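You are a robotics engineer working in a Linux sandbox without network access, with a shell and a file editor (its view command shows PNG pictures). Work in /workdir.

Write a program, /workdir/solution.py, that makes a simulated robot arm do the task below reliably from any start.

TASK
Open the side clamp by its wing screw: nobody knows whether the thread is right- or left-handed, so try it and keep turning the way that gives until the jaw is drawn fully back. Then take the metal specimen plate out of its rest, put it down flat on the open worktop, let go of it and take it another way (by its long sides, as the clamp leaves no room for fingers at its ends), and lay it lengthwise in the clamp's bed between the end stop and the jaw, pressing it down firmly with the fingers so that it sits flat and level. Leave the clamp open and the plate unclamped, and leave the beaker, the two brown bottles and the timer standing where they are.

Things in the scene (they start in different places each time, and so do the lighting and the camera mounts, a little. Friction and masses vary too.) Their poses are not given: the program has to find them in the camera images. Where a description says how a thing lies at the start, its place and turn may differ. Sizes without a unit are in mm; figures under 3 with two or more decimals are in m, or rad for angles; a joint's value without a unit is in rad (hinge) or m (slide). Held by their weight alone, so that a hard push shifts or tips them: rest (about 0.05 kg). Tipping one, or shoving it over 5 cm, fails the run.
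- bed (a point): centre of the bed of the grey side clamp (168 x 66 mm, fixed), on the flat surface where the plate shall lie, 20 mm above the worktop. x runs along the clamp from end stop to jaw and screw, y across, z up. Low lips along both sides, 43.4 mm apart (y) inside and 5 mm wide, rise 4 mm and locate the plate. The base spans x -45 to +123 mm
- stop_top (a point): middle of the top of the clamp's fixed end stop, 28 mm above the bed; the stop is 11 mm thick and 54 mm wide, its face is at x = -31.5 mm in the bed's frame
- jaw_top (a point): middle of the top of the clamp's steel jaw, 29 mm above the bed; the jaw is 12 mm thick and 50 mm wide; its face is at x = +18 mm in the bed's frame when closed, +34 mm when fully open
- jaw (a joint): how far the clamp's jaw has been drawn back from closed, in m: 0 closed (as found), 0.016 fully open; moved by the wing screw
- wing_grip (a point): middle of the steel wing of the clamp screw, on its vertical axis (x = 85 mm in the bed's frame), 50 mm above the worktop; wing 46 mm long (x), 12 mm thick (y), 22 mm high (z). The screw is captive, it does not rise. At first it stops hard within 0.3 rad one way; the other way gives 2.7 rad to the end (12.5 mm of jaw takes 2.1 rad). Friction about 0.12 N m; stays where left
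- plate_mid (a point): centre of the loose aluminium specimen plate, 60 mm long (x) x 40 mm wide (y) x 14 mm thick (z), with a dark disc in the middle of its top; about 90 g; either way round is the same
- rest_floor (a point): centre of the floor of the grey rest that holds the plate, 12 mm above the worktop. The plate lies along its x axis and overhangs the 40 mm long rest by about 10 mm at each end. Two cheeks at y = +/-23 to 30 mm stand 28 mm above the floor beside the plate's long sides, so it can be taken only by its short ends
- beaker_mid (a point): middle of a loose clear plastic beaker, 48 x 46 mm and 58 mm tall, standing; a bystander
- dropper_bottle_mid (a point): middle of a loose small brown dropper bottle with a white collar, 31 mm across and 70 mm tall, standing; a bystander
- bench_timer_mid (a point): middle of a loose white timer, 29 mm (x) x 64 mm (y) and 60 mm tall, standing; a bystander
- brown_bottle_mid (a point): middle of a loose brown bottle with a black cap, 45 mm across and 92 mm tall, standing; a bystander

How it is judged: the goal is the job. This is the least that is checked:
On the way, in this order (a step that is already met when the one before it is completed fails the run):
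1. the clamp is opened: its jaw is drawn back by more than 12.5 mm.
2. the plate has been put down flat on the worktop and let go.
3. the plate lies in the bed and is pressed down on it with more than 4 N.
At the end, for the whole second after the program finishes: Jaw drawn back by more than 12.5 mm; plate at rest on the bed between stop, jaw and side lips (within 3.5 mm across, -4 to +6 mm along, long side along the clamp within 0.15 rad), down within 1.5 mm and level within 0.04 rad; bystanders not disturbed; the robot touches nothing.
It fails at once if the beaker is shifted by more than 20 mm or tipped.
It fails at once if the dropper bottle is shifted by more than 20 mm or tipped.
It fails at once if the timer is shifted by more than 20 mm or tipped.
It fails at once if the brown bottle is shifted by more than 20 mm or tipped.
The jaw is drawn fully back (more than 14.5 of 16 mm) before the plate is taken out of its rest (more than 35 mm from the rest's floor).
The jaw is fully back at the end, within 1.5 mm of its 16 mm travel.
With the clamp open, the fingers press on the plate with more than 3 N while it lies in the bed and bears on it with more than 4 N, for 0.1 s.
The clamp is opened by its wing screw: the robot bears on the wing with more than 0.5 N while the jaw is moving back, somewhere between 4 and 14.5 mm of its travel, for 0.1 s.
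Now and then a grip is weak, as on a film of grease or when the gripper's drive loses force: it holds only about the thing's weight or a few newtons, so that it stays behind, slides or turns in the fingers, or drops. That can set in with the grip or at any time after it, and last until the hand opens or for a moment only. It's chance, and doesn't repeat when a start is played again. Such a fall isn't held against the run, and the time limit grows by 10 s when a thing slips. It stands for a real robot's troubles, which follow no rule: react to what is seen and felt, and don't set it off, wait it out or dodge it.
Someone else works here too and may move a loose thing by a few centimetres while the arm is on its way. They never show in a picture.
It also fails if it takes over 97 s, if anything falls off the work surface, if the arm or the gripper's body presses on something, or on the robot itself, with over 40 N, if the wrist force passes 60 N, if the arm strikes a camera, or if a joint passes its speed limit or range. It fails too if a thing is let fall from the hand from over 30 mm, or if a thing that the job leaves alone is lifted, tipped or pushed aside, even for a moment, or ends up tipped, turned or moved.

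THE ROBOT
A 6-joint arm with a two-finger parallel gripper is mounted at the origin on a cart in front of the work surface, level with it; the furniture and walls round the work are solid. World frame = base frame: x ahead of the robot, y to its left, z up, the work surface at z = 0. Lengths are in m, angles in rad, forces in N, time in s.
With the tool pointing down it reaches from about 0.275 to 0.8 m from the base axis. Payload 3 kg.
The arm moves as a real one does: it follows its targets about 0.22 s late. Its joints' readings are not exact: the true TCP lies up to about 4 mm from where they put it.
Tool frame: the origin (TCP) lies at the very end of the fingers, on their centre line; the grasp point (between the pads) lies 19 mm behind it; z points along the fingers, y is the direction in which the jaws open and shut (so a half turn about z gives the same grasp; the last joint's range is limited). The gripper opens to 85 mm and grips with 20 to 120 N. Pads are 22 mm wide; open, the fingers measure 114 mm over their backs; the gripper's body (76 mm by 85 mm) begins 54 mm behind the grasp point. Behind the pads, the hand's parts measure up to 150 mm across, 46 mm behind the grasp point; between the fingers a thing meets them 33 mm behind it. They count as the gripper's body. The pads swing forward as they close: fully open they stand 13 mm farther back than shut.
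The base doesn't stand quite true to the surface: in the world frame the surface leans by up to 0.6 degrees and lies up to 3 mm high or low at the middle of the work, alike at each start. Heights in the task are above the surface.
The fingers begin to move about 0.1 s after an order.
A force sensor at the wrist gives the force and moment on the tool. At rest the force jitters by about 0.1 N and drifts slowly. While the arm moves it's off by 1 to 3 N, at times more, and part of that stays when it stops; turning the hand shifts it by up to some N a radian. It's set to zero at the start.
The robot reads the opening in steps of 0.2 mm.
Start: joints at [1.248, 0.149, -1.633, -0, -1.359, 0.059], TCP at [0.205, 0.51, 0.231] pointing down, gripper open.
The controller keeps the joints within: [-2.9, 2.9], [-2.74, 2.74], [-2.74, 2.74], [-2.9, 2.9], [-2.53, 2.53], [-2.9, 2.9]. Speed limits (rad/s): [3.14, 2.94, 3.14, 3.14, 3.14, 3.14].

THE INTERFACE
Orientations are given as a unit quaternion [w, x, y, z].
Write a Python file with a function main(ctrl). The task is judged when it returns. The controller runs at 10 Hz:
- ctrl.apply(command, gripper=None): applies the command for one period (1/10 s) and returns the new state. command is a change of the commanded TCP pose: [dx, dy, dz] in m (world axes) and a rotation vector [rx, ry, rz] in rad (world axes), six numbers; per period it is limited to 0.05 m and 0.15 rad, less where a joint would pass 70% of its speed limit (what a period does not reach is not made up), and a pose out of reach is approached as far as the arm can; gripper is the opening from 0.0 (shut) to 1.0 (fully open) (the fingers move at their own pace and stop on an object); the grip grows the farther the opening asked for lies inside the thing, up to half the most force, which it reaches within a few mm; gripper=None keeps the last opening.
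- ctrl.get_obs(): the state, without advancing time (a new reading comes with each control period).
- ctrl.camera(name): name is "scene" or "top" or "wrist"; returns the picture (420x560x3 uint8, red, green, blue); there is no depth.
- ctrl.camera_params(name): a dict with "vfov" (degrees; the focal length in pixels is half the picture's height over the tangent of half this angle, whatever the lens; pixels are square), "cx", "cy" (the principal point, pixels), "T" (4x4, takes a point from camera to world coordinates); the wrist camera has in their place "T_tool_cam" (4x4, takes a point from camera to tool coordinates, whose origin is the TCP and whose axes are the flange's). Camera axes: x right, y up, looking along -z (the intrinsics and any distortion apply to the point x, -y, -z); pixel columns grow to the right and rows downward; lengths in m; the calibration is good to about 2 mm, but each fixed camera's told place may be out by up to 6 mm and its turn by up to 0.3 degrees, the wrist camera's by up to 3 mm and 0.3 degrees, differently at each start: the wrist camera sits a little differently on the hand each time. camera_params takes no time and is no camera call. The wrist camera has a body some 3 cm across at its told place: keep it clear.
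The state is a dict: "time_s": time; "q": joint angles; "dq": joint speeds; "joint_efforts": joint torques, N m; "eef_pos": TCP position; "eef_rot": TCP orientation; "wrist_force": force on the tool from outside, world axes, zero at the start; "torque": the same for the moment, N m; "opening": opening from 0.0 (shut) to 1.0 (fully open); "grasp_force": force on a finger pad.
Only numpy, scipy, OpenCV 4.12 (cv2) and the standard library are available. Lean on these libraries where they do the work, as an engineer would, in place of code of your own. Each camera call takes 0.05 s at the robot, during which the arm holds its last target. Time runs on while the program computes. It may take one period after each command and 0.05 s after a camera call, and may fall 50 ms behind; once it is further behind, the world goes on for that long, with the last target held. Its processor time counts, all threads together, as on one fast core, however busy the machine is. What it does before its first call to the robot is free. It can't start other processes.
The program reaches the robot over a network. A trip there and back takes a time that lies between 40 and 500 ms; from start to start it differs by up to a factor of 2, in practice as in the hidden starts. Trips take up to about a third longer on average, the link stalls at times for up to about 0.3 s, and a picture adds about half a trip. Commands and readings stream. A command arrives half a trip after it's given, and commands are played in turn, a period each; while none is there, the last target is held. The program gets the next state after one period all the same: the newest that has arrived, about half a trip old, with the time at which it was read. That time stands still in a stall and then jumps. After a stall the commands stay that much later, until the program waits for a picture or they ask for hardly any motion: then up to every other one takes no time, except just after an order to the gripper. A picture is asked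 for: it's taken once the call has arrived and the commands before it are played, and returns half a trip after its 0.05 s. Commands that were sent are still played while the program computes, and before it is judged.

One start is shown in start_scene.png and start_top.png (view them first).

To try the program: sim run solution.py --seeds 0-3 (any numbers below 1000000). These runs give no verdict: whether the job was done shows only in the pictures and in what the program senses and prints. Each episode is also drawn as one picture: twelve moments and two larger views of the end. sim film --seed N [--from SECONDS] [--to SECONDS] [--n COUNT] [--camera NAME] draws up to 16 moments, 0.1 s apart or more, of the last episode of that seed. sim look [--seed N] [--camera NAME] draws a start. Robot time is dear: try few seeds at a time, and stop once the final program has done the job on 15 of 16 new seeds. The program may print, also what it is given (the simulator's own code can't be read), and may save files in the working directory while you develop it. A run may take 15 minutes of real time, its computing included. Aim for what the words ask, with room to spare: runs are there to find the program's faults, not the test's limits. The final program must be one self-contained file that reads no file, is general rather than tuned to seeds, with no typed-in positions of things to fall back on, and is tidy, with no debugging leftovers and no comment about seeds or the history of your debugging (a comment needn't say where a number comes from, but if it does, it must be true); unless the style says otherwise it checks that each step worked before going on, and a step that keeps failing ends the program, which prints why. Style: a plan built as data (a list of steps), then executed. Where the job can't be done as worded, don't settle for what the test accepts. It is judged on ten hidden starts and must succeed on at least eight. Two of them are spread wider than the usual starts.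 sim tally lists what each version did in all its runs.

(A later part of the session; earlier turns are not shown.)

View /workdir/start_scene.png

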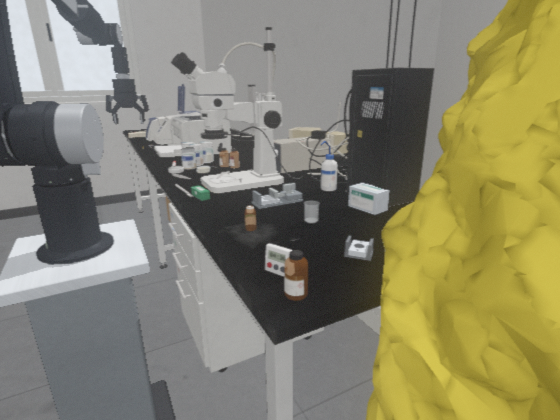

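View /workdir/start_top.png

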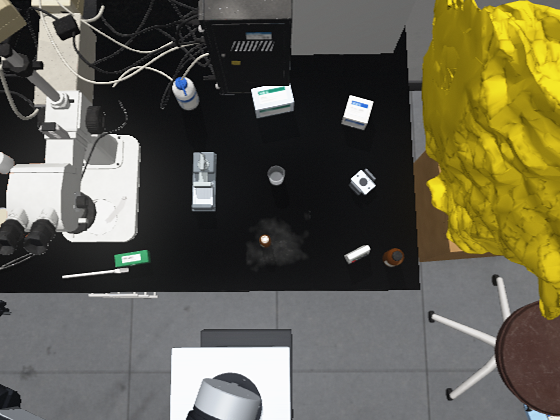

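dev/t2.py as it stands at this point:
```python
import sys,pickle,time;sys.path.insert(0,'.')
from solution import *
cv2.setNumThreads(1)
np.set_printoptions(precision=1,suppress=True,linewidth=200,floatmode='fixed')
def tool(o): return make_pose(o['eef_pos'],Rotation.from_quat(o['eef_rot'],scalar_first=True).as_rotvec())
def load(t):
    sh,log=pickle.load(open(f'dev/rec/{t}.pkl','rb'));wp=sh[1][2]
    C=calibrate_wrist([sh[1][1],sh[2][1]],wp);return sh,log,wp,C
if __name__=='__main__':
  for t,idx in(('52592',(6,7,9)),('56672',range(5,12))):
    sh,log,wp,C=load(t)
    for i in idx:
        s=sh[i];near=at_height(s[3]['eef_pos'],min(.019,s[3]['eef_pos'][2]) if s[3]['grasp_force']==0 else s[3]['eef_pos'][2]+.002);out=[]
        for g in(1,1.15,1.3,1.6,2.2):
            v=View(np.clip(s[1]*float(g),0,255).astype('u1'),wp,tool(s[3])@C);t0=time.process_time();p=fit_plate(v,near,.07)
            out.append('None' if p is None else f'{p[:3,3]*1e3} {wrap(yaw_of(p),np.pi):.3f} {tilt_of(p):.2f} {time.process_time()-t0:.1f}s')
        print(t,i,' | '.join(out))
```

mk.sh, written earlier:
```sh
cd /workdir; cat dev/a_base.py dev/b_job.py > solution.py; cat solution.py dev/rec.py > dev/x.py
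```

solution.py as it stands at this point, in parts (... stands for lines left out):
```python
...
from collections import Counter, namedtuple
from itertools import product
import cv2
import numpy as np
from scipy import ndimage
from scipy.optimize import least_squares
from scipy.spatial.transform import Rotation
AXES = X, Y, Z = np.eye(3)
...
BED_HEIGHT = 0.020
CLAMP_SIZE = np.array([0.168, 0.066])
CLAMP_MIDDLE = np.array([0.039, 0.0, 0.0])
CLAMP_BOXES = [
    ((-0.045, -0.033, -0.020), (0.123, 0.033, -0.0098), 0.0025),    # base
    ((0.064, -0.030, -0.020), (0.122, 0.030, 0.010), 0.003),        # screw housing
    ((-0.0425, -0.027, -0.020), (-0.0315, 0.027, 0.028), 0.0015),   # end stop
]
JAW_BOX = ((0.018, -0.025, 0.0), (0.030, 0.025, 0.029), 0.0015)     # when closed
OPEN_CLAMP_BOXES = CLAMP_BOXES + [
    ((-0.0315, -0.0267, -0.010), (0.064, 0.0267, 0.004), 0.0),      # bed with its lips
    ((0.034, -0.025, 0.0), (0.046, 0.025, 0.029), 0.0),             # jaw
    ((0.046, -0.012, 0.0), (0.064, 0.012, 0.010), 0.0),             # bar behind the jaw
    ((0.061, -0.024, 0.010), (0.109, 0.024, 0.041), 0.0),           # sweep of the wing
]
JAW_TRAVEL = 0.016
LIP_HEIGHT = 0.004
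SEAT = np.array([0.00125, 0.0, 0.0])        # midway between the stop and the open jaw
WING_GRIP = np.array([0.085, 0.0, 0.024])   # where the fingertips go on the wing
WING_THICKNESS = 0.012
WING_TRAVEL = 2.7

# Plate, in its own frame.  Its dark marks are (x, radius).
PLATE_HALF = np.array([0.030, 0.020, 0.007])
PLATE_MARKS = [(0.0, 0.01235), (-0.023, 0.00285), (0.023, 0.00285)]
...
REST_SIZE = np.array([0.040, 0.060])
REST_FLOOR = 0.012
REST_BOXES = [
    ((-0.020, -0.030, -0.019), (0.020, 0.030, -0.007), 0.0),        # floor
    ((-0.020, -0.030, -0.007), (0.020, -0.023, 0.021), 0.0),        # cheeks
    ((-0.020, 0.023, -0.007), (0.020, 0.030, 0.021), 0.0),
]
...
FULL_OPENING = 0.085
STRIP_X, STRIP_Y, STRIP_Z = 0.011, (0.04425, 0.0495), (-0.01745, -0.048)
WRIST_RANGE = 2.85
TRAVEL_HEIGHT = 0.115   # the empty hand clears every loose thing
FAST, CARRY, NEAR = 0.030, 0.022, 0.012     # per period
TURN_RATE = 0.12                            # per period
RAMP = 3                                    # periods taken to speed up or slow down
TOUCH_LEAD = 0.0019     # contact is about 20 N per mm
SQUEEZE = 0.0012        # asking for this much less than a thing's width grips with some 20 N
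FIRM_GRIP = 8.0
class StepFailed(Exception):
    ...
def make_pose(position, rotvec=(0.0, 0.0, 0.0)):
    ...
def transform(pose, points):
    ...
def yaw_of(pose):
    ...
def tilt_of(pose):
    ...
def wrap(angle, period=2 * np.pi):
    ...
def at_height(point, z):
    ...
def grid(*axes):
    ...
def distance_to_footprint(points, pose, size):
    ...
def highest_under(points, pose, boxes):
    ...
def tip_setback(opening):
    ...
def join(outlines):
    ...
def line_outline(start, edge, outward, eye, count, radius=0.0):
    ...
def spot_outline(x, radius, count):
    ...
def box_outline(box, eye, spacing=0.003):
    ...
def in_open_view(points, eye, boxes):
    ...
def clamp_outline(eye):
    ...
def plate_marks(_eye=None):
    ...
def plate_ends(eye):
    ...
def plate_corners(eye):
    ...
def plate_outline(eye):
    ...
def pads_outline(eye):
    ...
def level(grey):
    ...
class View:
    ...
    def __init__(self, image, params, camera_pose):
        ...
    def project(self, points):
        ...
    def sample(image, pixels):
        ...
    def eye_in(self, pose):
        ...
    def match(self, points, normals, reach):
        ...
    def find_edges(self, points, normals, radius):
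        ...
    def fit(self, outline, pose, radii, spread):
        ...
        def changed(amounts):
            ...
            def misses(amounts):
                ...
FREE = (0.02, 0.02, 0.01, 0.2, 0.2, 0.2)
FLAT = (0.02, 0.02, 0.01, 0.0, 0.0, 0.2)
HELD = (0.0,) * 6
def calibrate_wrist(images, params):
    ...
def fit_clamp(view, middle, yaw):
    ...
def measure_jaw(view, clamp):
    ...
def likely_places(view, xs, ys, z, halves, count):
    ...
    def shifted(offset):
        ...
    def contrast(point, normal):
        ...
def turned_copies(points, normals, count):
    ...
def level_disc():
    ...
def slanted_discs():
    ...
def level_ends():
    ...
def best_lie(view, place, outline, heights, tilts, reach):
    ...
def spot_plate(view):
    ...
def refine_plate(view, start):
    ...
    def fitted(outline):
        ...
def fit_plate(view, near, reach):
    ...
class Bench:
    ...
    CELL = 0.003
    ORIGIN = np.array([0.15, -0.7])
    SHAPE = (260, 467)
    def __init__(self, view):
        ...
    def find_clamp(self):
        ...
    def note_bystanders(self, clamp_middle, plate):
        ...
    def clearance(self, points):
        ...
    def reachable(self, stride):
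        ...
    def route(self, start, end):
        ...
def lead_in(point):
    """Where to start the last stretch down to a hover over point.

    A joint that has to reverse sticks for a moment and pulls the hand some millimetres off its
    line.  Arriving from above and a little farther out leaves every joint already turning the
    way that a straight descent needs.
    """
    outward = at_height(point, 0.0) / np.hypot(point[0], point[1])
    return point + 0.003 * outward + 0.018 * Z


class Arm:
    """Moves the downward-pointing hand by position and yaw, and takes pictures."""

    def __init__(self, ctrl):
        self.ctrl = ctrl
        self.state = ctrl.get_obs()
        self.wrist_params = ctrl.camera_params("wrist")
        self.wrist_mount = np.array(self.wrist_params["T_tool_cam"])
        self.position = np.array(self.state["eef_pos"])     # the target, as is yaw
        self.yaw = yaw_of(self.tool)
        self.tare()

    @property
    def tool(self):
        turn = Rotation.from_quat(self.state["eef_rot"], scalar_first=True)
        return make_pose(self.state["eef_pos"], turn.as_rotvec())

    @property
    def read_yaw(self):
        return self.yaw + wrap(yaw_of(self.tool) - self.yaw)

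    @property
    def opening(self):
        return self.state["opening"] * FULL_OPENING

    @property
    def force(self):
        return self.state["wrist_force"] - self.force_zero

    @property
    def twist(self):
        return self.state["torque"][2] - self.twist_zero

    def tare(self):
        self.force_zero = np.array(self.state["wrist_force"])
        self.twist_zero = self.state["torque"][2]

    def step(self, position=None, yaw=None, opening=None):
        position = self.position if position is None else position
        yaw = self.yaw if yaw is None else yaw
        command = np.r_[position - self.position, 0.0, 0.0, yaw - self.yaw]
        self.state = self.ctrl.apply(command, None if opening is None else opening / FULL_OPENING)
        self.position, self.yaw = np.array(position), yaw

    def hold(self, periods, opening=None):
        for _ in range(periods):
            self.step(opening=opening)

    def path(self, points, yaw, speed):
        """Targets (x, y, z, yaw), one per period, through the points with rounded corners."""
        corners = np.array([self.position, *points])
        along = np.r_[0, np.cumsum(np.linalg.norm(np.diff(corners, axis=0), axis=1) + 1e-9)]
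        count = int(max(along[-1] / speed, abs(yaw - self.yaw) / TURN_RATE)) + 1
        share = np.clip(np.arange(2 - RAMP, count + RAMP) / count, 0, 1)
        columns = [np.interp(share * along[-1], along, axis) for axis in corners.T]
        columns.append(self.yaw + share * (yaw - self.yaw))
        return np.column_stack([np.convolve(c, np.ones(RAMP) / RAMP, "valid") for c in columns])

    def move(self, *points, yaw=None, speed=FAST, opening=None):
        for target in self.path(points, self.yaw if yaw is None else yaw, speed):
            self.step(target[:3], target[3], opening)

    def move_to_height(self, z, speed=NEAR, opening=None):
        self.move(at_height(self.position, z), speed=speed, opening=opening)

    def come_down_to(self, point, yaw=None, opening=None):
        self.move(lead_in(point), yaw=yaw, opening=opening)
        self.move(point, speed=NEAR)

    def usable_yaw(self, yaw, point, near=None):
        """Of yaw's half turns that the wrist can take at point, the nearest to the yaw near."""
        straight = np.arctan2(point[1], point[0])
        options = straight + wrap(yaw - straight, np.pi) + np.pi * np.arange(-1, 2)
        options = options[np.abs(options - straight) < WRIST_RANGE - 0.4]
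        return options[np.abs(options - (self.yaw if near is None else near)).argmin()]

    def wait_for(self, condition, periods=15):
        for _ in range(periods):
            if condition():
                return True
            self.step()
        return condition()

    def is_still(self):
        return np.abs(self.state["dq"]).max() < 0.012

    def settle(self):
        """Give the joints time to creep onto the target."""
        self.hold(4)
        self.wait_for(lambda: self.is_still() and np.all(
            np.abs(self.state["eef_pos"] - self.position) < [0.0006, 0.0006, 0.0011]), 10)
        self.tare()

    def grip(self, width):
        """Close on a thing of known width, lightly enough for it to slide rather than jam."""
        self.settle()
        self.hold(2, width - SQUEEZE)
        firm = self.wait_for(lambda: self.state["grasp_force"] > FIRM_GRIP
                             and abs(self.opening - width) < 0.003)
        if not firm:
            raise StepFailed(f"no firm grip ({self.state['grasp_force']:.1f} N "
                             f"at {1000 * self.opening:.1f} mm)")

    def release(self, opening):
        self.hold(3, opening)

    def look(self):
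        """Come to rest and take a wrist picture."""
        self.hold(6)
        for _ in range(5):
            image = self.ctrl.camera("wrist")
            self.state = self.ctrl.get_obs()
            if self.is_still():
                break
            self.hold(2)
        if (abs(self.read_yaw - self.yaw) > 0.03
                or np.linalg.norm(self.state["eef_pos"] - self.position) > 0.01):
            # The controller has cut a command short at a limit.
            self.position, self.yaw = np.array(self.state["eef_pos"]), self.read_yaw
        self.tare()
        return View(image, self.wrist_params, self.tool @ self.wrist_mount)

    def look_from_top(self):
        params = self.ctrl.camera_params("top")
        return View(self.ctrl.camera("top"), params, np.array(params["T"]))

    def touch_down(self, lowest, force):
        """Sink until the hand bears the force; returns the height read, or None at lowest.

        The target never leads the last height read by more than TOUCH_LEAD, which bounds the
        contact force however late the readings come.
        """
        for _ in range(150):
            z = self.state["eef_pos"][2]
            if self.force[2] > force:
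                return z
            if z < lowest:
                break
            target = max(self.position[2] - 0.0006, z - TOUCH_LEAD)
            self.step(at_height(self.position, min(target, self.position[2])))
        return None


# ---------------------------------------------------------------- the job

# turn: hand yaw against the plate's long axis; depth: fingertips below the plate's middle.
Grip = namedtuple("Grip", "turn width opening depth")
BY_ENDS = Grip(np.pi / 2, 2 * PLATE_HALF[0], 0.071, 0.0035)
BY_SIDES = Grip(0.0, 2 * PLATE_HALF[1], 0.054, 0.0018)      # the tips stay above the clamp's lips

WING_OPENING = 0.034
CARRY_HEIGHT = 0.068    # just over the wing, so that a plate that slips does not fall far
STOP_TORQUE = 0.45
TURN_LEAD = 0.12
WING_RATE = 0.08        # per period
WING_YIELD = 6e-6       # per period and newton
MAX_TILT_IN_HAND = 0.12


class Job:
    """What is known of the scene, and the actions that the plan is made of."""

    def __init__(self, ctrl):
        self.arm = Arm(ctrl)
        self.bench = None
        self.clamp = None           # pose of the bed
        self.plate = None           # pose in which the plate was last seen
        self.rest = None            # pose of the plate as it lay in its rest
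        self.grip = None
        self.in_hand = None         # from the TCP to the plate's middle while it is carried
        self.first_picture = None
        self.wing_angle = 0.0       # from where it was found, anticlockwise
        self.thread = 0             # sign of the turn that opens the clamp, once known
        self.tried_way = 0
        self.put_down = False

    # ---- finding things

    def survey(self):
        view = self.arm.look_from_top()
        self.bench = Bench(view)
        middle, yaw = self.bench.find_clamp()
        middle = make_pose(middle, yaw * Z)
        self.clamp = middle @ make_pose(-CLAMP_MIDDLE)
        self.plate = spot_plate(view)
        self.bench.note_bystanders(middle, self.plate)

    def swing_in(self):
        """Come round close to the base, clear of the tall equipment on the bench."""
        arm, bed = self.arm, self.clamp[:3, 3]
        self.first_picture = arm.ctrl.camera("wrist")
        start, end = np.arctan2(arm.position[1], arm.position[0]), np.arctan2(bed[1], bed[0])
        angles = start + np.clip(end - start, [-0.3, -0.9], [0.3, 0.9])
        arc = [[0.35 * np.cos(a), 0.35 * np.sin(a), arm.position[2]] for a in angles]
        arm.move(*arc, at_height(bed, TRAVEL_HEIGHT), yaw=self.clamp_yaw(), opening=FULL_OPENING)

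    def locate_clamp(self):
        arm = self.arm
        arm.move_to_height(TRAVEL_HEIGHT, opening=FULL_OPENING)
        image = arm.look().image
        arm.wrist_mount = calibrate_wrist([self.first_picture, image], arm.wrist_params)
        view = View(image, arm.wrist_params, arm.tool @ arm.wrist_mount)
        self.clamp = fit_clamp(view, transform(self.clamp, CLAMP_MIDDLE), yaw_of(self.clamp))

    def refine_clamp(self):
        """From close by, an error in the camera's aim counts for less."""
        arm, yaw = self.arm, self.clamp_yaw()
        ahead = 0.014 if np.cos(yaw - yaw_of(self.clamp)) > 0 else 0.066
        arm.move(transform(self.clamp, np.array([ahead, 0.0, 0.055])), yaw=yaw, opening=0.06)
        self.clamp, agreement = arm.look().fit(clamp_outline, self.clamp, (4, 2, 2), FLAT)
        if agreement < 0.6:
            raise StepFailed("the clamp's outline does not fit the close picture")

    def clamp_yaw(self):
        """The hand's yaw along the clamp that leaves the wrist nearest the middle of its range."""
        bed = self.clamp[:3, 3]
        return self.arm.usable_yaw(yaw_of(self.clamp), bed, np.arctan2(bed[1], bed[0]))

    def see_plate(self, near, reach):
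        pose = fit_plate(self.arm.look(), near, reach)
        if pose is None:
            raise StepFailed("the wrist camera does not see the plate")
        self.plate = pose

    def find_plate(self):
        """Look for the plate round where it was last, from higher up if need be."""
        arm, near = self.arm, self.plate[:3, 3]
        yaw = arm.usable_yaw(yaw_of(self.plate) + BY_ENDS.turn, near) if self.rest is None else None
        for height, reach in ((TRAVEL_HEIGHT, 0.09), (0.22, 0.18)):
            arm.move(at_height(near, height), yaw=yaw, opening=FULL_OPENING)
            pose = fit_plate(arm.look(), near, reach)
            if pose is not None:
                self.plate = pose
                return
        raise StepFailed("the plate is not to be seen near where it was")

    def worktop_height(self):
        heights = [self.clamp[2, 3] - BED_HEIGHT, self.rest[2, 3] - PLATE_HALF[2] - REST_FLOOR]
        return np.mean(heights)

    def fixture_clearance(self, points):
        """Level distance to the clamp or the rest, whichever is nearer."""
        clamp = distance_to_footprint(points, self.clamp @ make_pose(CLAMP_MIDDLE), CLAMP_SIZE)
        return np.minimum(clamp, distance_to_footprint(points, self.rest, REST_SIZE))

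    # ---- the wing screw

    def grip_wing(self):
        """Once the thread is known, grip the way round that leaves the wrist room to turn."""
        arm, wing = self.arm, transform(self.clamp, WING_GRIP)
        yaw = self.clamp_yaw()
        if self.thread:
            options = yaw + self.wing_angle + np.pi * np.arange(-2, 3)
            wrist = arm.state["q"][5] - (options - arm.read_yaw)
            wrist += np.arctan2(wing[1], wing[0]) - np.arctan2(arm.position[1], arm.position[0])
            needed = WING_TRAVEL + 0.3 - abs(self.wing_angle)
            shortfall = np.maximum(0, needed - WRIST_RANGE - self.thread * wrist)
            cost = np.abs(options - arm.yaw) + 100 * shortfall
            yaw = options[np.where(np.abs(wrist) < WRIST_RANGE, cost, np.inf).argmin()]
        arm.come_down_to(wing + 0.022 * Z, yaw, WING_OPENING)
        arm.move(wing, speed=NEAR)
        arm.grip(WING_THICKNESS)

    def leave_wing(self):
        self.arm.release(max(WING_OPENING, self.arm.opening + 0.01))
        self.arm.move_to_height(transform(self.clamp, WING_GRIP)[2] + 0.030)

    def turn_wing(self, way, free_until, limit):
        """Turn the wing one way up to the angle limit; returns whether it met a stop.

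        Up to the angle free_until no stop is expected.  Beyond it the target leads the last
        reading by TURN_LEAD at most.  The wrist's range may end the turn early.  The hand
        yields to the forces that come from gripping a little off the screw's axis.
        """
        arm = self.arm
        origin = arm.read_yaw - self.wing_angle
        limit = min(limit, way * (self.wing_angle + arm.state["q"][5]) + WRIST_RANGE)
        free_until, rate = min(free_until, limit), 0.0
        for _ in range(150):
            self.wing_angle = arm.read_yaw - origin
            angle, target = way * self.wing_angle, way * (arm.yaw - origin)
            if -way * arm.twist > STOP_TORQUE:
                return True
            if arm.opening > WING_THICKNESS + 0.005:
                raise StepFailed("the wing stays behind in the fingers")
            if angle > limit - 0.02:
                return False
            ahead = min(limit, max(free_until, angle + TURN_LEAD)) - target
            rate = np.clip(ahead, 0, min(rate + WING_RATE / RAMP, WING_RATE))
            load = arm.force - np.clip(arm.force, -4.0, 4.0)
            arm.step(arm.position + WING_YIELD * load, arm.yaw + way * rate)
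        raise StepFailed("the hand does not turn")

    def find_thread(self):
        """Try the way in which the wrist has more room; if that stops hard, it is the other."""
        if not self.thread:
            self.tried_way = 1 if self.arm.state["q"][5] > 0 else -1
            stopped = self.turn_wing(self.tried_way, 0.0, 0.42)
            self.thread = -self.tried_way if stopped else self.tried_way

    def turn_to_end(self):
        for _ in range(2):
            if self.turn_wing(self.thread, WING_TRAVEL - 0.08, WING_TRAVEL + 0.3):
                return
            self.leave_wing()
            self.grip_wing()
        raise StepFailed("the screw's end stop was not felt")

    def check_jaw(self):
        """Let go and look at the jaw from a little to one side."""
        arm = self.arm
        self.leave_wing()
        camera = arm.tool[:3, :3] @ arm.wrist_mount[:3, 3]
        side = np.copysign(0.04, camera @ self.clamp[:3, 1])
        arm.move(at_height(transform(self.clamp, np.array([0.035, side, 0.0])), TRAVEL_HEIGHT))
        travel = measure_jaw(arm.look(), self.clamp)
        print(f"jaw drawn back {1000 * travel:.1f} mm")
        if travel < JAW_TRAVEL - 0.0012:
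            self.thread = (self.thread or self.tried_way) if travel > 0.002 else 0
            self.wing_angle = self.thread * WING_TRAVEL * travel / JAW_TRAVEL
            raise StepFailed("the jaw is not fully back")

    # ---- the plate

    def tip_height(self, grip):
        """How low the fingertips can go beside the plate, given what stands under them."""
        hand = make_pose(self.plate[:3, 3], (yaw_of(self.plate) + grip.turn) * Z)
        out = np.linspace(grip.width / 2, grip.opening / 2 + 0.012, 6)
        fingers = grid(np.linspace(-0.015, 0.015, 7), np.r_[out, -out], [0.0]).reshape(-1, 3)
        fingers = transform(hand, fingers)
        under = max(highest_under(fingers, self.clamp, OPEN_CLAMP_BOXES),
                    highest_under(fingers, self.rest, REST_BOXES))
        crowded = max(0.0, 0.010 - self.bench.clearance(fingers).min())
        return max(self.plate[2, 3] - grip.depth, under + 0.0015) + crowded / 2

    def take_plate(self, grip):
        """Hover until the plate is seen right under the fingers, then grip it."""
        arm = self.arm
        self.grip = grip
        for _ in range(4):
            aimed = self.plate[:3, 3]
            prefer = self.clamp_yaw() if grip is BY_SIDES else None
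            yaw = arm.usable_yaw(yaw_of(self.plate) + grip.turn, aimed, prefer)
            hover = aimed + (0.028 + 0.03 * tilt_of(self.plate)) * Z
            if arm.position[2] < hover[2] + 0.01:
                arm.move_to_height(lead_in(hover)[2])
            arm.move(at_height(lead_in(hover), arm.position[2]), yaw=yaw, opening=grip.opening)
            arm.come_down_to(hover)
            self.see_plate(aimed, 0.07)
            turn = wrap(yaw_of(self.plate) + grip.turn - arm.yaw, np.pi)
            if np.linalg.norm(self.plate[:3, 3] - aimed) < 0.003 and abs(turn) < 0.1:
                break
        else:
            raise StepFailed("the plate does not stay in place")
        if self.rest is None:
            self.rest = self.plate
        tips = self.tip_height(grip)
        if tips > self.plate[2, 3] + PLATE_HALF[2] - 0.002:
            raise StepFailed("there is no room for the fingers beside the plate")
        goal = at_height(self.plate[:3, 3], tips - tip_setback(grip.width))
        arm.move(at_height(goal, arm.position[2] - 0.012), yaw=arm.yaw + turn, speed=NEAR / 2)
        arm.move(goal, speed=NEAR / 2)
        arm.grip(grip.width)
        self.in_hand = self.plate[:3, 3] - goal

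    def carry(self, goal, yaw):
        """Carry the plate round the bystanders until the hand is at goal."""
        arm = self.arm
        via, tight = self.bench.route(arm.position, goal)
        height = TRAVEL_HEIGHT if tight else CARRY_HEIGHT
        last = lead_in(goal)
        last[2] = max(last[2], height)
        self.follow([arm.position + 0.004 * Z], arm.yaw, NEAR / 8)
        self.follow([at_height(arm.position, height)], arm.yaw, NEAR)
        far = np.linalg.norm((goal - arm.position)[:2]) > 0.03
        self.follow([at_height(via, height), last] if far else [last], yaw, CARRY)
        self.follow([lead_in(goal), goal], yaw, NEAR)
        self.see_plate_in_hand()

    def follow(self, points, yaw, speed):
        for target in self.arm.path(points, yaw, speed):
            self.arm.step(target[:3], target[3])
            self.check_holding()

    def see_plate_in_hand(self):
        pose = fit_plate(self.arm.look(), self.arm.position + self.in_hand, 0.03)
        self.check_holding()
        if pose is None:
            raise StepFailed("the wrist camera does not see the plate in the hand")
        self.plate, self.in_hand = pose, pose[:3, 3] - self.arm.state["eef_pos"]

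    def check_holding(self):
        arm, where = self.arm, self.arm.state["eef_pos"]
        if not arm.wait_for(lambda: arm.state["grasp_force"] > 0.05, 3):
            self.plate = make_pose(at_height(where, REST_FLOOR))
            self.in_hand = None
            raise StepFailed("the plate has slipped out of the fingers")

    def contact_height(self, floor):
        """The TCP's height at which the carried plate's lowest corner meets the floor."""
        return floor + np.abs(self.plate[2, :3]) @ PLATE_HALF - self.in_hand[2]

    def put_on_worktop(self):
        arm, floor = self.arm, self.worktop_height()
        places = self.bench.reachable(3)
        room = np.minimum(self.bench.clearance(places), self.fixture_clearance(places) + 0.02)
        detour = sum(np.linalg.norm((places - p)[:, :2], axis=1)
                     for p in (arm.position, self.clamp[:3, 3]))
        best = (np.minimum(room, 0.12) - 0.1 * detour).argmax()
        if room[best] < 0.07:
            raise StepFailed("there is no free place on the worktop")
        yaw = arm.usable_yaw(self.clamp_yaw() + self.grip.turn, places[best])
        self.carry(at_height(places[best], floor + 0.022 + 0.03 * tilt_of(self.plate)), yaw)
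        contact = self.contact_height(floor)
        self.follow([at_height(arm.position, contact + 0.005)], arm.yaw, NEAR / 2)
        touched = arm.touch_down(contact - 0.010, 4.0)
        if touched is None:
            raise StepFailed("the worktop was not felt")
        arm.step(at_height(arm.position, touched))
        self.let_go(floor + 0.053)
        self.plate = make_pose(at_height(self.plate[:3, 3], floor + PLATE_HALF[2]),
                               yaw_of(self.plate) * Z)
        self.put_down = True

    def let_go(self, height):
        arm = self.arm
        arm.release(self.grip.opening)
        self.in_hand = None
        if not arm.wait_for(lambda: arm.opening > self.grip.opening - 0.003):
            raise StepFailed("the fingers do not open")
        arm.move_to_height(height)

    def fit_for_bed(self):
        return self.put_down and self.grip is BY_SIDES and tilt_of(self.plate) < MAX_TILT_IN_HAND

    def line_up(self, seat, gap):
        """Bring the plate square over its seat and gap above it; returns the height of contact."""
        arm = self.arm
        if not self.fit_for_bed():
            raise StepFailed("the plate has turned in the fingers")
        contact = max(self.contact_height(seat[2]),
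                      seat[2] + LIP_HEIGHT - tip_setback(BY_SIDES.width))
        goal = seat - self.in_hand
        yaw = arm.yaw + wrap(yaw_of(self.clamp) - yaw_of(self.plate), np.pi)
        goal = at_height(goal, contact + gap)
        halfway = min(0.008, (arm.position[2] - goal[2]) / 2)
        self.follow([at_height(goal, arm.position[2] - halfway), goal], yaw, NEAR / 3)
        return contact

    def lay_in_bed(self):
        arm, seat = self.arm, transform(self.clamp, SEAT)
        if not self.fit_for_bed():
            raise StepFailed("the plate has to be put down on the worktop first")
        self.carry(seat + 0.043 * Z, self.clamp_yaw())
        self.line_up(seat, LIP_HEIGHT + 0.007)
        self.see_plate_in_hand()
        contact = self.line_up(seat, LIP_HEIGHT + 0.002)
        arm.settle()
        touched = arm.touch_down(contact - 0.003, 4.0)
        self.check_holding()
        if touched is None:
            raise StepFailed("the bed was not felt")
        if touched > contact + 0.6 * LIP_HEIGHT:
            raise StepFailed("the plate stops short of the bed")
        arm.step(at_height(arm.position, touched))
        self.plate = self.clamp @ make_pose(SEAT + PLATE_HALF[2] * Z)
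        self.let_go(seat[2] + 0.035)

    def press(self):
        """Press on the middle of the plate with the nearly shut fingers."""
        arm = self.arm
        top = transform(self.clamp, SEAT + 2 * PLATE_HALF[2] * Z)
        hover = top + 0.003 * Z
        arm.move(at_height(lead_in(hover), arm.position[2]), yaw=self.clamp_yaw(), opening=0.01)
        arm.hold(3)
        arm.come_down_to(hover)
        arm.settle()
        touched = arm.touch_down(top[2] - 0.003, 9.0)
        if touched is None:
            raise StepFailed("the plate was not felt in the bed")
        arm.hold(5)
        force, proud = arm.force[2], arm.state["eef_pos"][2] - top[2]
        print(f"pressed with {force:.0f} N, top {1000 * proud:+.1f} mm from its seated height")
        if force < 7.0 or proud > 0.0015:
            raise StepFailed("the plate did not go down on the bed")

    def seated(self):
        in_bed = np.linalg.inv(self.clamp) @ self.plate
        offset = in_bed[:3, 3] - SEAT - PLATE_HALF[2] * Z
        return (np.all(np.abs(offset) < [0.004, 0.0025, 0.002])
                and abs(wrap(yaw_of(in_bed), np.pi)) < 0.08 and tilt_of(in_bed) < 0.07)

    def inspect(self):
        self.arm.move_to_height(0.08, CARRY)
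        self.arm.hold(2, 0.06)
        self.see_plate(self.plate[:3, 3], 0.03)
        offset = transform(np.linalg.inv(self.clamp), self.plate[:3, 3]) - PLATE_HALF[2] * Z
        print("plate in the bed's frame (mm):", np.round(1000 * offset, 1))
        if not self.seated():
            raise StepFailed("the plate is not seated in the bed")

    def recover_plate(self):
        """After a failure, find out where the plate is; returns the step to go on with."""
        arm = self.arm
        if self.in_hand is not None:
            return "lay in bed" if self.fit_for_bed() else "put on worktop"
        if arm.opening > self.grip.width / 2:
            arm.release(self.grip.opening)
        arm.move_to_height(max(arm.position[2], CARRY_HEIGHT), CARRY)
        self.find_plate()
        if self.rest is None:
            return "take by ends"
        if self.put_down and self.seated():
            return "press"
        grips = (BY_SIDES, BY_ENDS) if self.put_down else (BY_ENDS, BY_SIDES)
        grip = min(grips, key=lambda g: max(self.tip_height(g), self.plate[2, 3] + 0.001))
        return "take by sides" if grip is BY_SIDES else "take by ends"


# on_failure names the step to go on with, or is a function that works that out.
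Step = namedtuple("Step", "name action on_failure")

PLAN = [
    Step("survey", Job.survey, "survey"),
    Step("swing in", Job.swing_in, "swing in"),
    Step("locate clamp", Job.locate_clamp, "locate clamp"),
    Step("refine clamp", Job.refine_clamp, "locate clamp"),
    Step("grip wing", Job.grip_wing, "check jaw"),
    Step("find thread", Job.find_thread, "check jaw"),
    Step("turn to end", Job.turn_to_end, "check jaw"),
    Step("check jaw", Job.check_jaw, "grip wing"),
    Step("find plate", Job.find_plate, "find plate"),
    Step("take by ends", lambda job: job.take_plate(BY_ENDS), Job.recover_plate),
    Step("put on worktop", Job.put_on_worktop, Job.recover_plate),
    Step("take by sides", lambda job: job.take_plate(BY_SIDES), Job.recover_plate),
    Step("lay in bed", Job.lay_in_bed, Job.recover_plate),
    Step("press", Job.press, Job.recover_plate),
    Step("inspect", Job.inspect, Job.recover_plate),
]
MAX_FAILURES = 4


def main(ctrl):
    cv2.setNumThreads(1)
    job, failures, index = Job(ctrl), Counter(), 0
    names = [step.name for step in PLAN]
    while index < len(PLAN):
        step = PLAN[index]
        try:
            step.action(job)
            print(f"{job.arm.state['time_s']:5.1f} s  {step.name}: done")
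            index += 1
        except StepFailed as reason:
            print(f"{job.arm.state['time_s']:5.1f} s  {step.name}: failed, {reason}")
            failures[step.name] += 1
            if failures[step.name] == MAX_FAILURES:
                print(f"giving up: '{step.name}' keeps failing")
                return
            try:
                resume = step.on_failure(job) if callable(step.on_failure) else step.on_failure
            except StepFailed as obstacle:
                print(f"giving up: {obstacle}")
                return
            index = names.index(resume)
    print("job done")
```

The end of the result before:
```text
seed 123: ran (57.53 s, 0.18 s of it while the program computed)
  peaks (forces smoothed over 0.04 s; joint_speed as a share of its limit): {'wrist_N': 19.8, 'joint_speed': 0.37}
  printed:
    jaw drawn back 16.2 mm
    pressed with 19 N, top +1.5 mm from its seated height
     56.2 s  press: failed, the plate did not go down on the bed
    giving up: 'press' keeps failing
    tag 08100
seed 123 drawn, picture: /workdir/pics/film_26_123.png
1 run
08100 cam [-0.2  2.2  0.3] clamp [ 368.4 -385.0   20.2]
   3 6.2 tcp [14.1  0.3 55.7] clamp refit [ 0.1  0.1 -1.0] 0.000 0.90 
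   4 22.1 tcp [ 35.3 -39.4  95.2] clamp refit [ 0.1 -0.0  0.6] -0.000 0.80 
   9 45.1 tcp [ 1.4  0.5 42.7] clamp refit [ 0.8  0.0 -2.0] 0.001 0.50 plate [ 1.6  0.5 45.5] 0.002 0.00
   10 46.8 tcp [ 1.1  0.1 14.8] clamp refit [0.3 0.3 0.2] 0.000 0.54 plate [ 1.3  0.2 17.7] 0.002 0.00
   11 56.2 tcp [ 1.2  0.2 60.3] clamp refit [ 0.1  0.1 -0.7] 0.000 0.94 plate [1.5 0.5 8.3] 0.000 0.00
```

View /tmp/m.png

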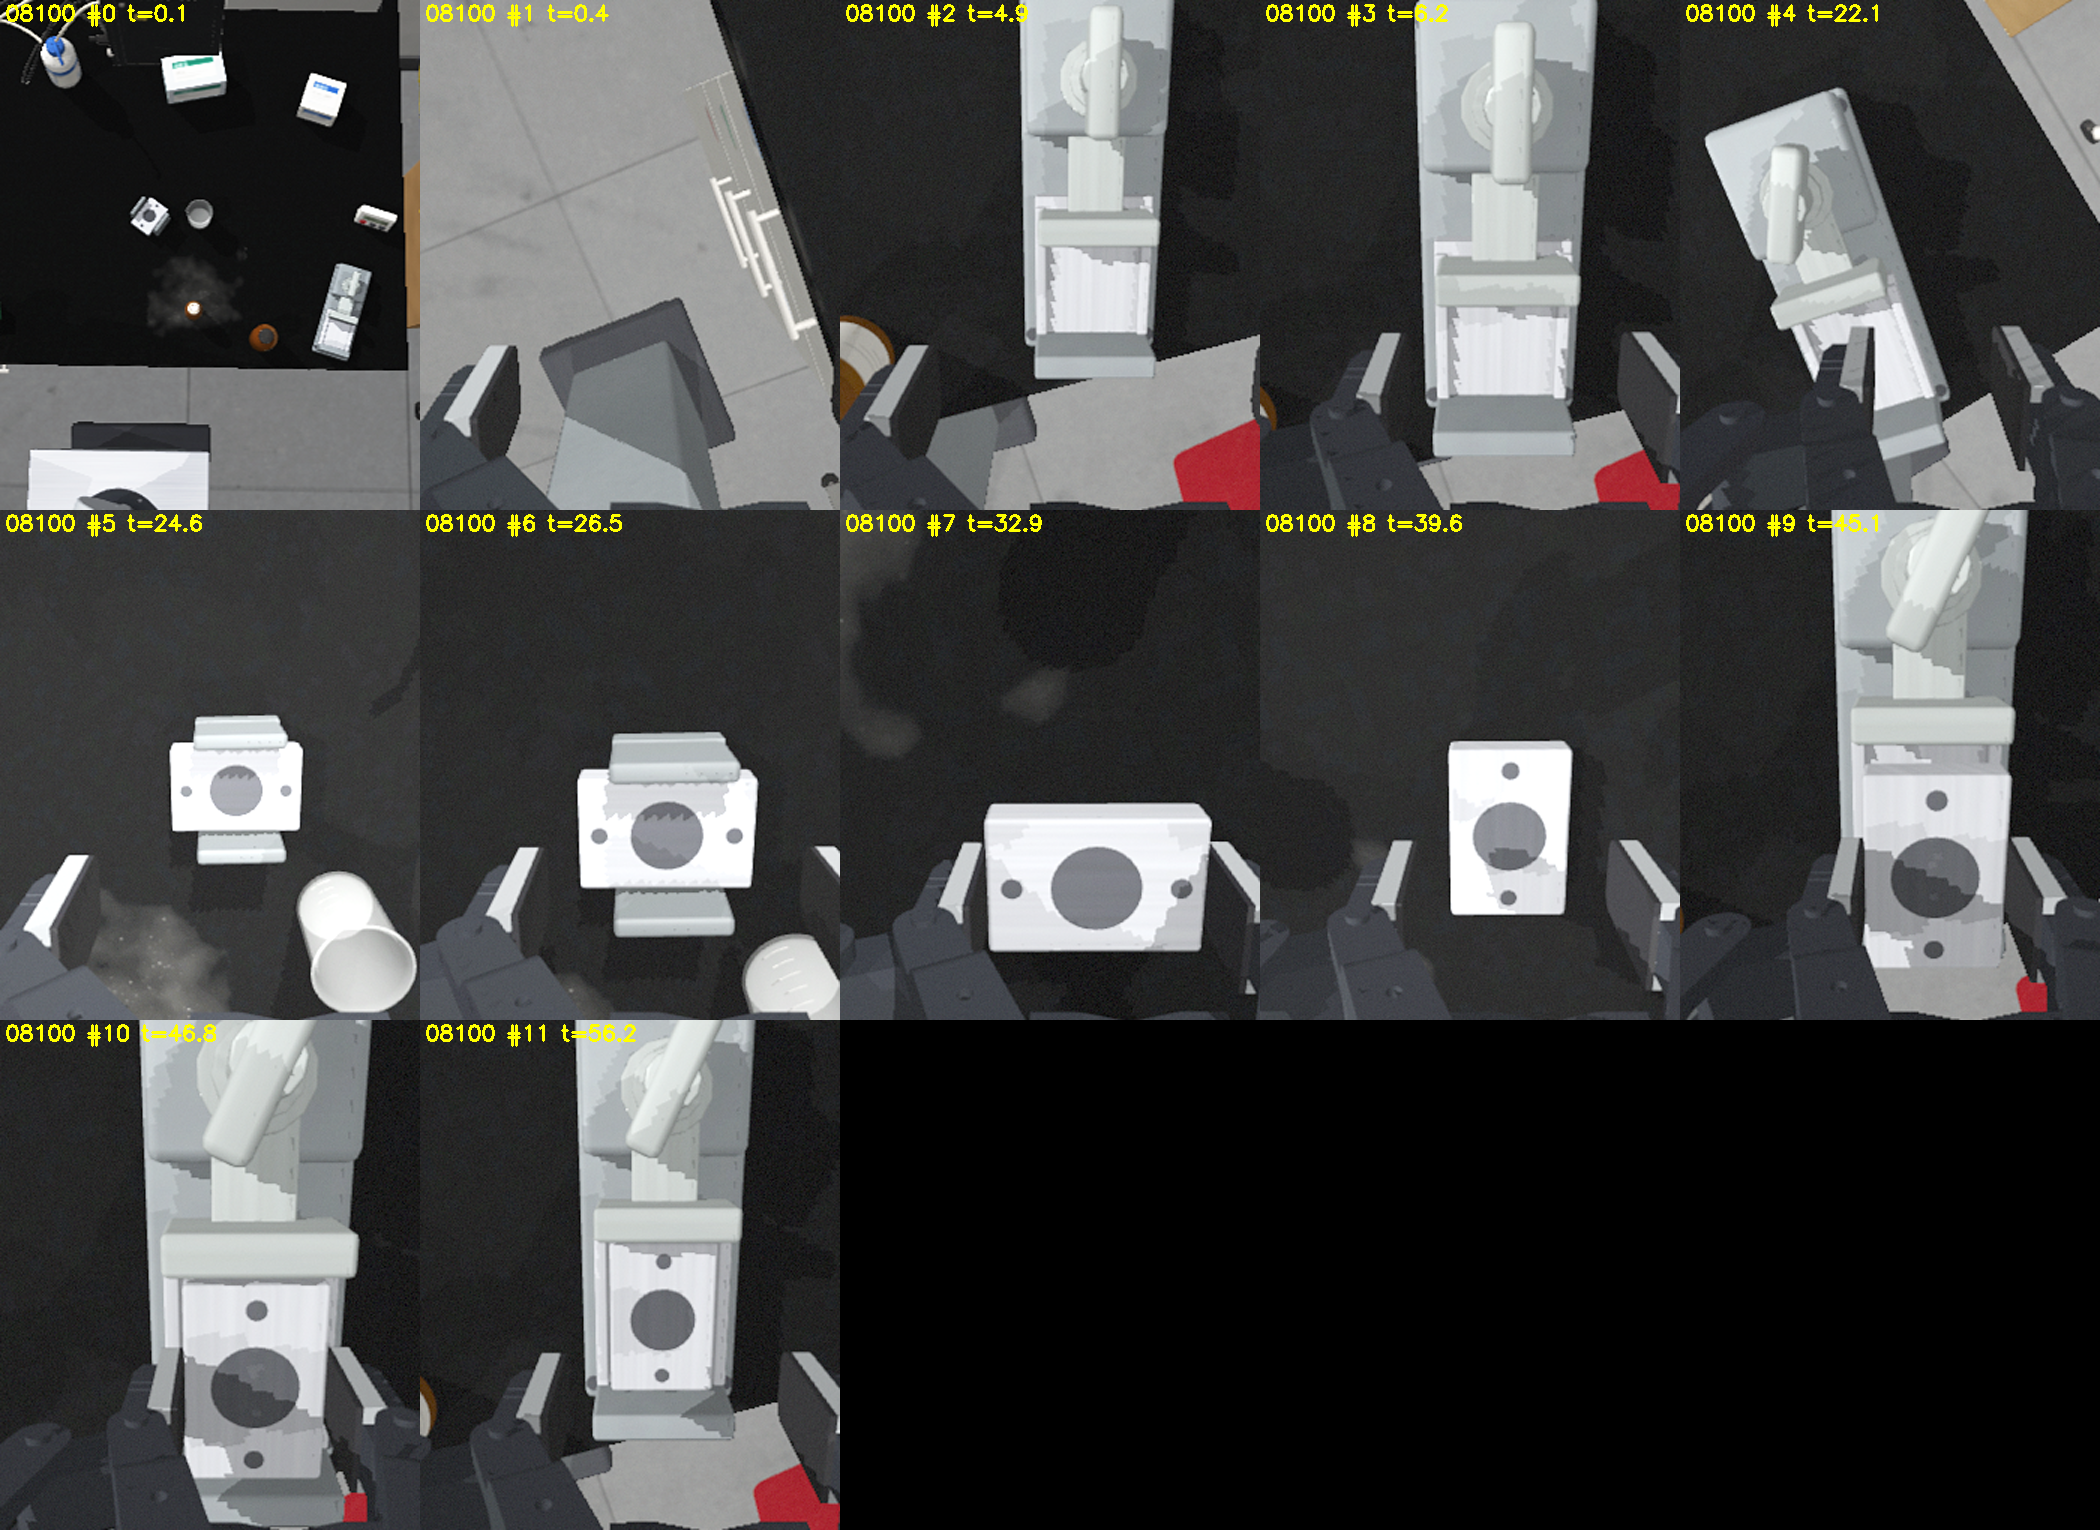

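```bash
cd /workdir; python3 - <<'E'
s=open('dev/b_job.py').read()
def rep(a,b):
    global s
    assert s.count(a)==1,(s.count(a),a); s=s.replace(a,b)
def between(a,b,new):
    global s
    i=s.index(a);j=s.index(b,i);s=s[:i]+new+s[j:]
rep('''    def clamp_yaw(self):''','''    def feel(self, point, gap, force):
        """Touch down on point with the fingers nearly shut; returns the tips' height, or None."""
        arm, hover = self.arm, point + gap * Z
        arm.move(at_height(lead_in(hover), arm.position[2]), yaw=self.clamp_yaw(),
                 opening=FEELING_OPENING)
        arm.hold(3)
        arm.come_down_to(hover)
        arm.settle()
        touched = arm.touch_down(point[2] - gap, force)
        return None if touched is None else touched + tip_setback(FEELING_OPENING)

    def feel_bed(self):
        """Touch tells the bed's height more exactly than the pictures do."""
        height = self.feel(transform(self.clamp, CLOSED_BED_MIDDLE), 0.004, 4.0)
        self.arm.move_to_height(CARRY_HEIGHT + 0.01)
        if height is None:
            raise StepFailed("the bed was not felt where it was seen")
        self.clamp = make_pose((height - self.clamp[2, 3]) * Z) @ self.clamp

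    def clamp_yaw(self):''')
between('    def press(self)','    def seated','''    def press(self):
        """Press on the middle of the plate, which also tells how high it lies."""
        arm = self.arm
        top = transform(self.clamp, SEAT + 2 * PLATE_HALF[2] * Z)
        height = self.feel(top, 0.003, PRESS_FORCE)
        arm.hold(5)
        force = arm.force[2]
        arm.move_to_height(CARRY_HEIGHT + 0.012, CARRY)
        if height is None:
            raise StepFailed("the plate was not felt in the bed")
        proud = height - top[2]
        print(f"pressed with {force:.0f} N, top {1000 * proud:+.1f} mm from its seated height")
        if force < 0.75 * PRESS_FORCE or proud > 0.001:
            raise StepFailed("the plate did not go down on the bed")

''')
rep("[0.004, 0.0025, 0.002]","[0.004, 0.0025, 0.003]")
rep('''        self.arm.move_to_height(0.08, CARRY)
        self.arm.hold(2, 0.06)
''','''        self.arm.hold(2, VIEWING_OPENING)
''')
rep("yaw=yaw, opening=0.06)","yaw=yaw,\n                 opening=VIEWING_OPENING)")
rep("WING_OPENING = 0.034\n","WING_OPENING = 0.034\nVIEWING_OPENING = 0.060\nFEELING_OPENING = 0.010\nPRESS_FORCE = 9.0\n")
rep("contact + 0.6 * LIP_HEIGHT","contact + 0.7 * LIP_HEIGHT")
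rep('''Step = namedtuple("Step", "name action on_failure")''','''Step = namedtuple("Step", "name action on_failure tries", defaults=[4])''')
rep('''    Step("grip wing"''','''    Step("feel bed", Job.feel_bed, "locate clamp", tries=2),
    Step("grip wing"''')
rep("Job.press, Job.recover_plate)","Job.press, Job.recover_plate, tries=2)")
rep("Job.inspect, Job.recover_plate)","Job.inspect, Job.recover_plate, tries=2)")
rep("MAX_FAILURES = 4\n","")
rep("== MAX_FAILURES","== step.tries")
rep('''        if arm.opening > self.grip.width / 2:
            arm.release(self.grip.opening)
''','''        arm.release(self.grip.opening)
''')
open('dev/b_job.py','w').write(s)
s=open('dev/a_base.py').read()
rep("WING_GRIP = ","CLOSED_BED_MIDDLE = np.array([-0.00675, 0.0, 0.0])\nWING_GRIP = ")
open('dev/a_base.py','w').write(s)
E
sh dev/mk.sh; cat > dev/t11.py <<'E'
import sys,glob;sys.path.insert(0,'dev')
from t2 import *
of=View.fit;L=[]
def f(s,o,p,r,sp):
    x=of(s,o,p,r,sp);L.append(round(float(x[1]),2));return x
View.fit=f
for fn in glob.glob('dev/rec/*.pkl'):
    t=fn[8:-4]
    if '.' in t:continue
    L.clear();sh,log,wp,C=load(t);m,y=Bench(View(sh[0][1],sh[0][2],sh[0][2]['T'])).find_clamp()
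    c=fit_clamp(View(sh[2][1],wp,tool(sh[2][3])@C),m,y);print(t,'pads, clamp, reversed',L)
E
OMP_NUM_THREADS=1 python3 dev/t11.py; sim run solution.py --seeds 123
```

```text
46131 pads, clamp, reversed [1.0, 0.89, 0.37]
94870 pads, clamp, reversed [1.0, 1.0, 0.81]
09834 pads, clamp, reversed [1.0, 1.0, 0.86]
97579 pads, clamp, reversed [1.0, 1.0, 0.76]
52881 pads, clamp, reversed [1.0, 0.96, 0.86]
52592 pads, clamp, reversed [1.0, 0.99, 0.81]
61204 pads, clamp, reversed [1.0, 0.99, 0.93]
08100 pads, clamp, reversed [1.0, 0.92, 0.72]
66792 pads, clamp, reversed [1.0, 1.0, 0.93]
36272 pads, clamp, reversed [1.0, 1.0, 0.9]
68777 pads, clamp, reversed [1.0, 1.0, 0.89]
56672 pads, clamp, reversed [1.0, 0.99, 0.92]
seed 123: ran (63.14 s, 0.13 s of it while the program computed)
  peaks (forces smoothed over 0.04 s; joint_speed as a share of its limit): {'wrist_N': 18.73, 'joint_speed': 0.37}
  printed:
      0.0 s  survey: done
      3.7 s  swing in: done
      4.8 s  locate clamp: done
      6.1 s  refine clamp: done
     10.2 s  feel bed: done
     12.7 s  grip wing: done
     13.4 s  find thread: done
     24.5 s  turn to end: done
    jaw drawn back 16.6 mm
     26.7 s  check jaw: done
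     29.2 s  find plate: done
     33.0 s  take by ends: done
     41.1 s  put on worktop: done
     47.1 s  take by sides: done
     56.2 s  lay in bed: done
    pressed with 18 N, top -0.0 mm from its seated height
     60.8 s  press: done
    plate in the bed's frame (mm): [1.  0.4 1. ]
     61.8 s  inspect: done
    job done
seed 123 drawn, picture: /workdir/pics/film_27_123.png
1 run
```

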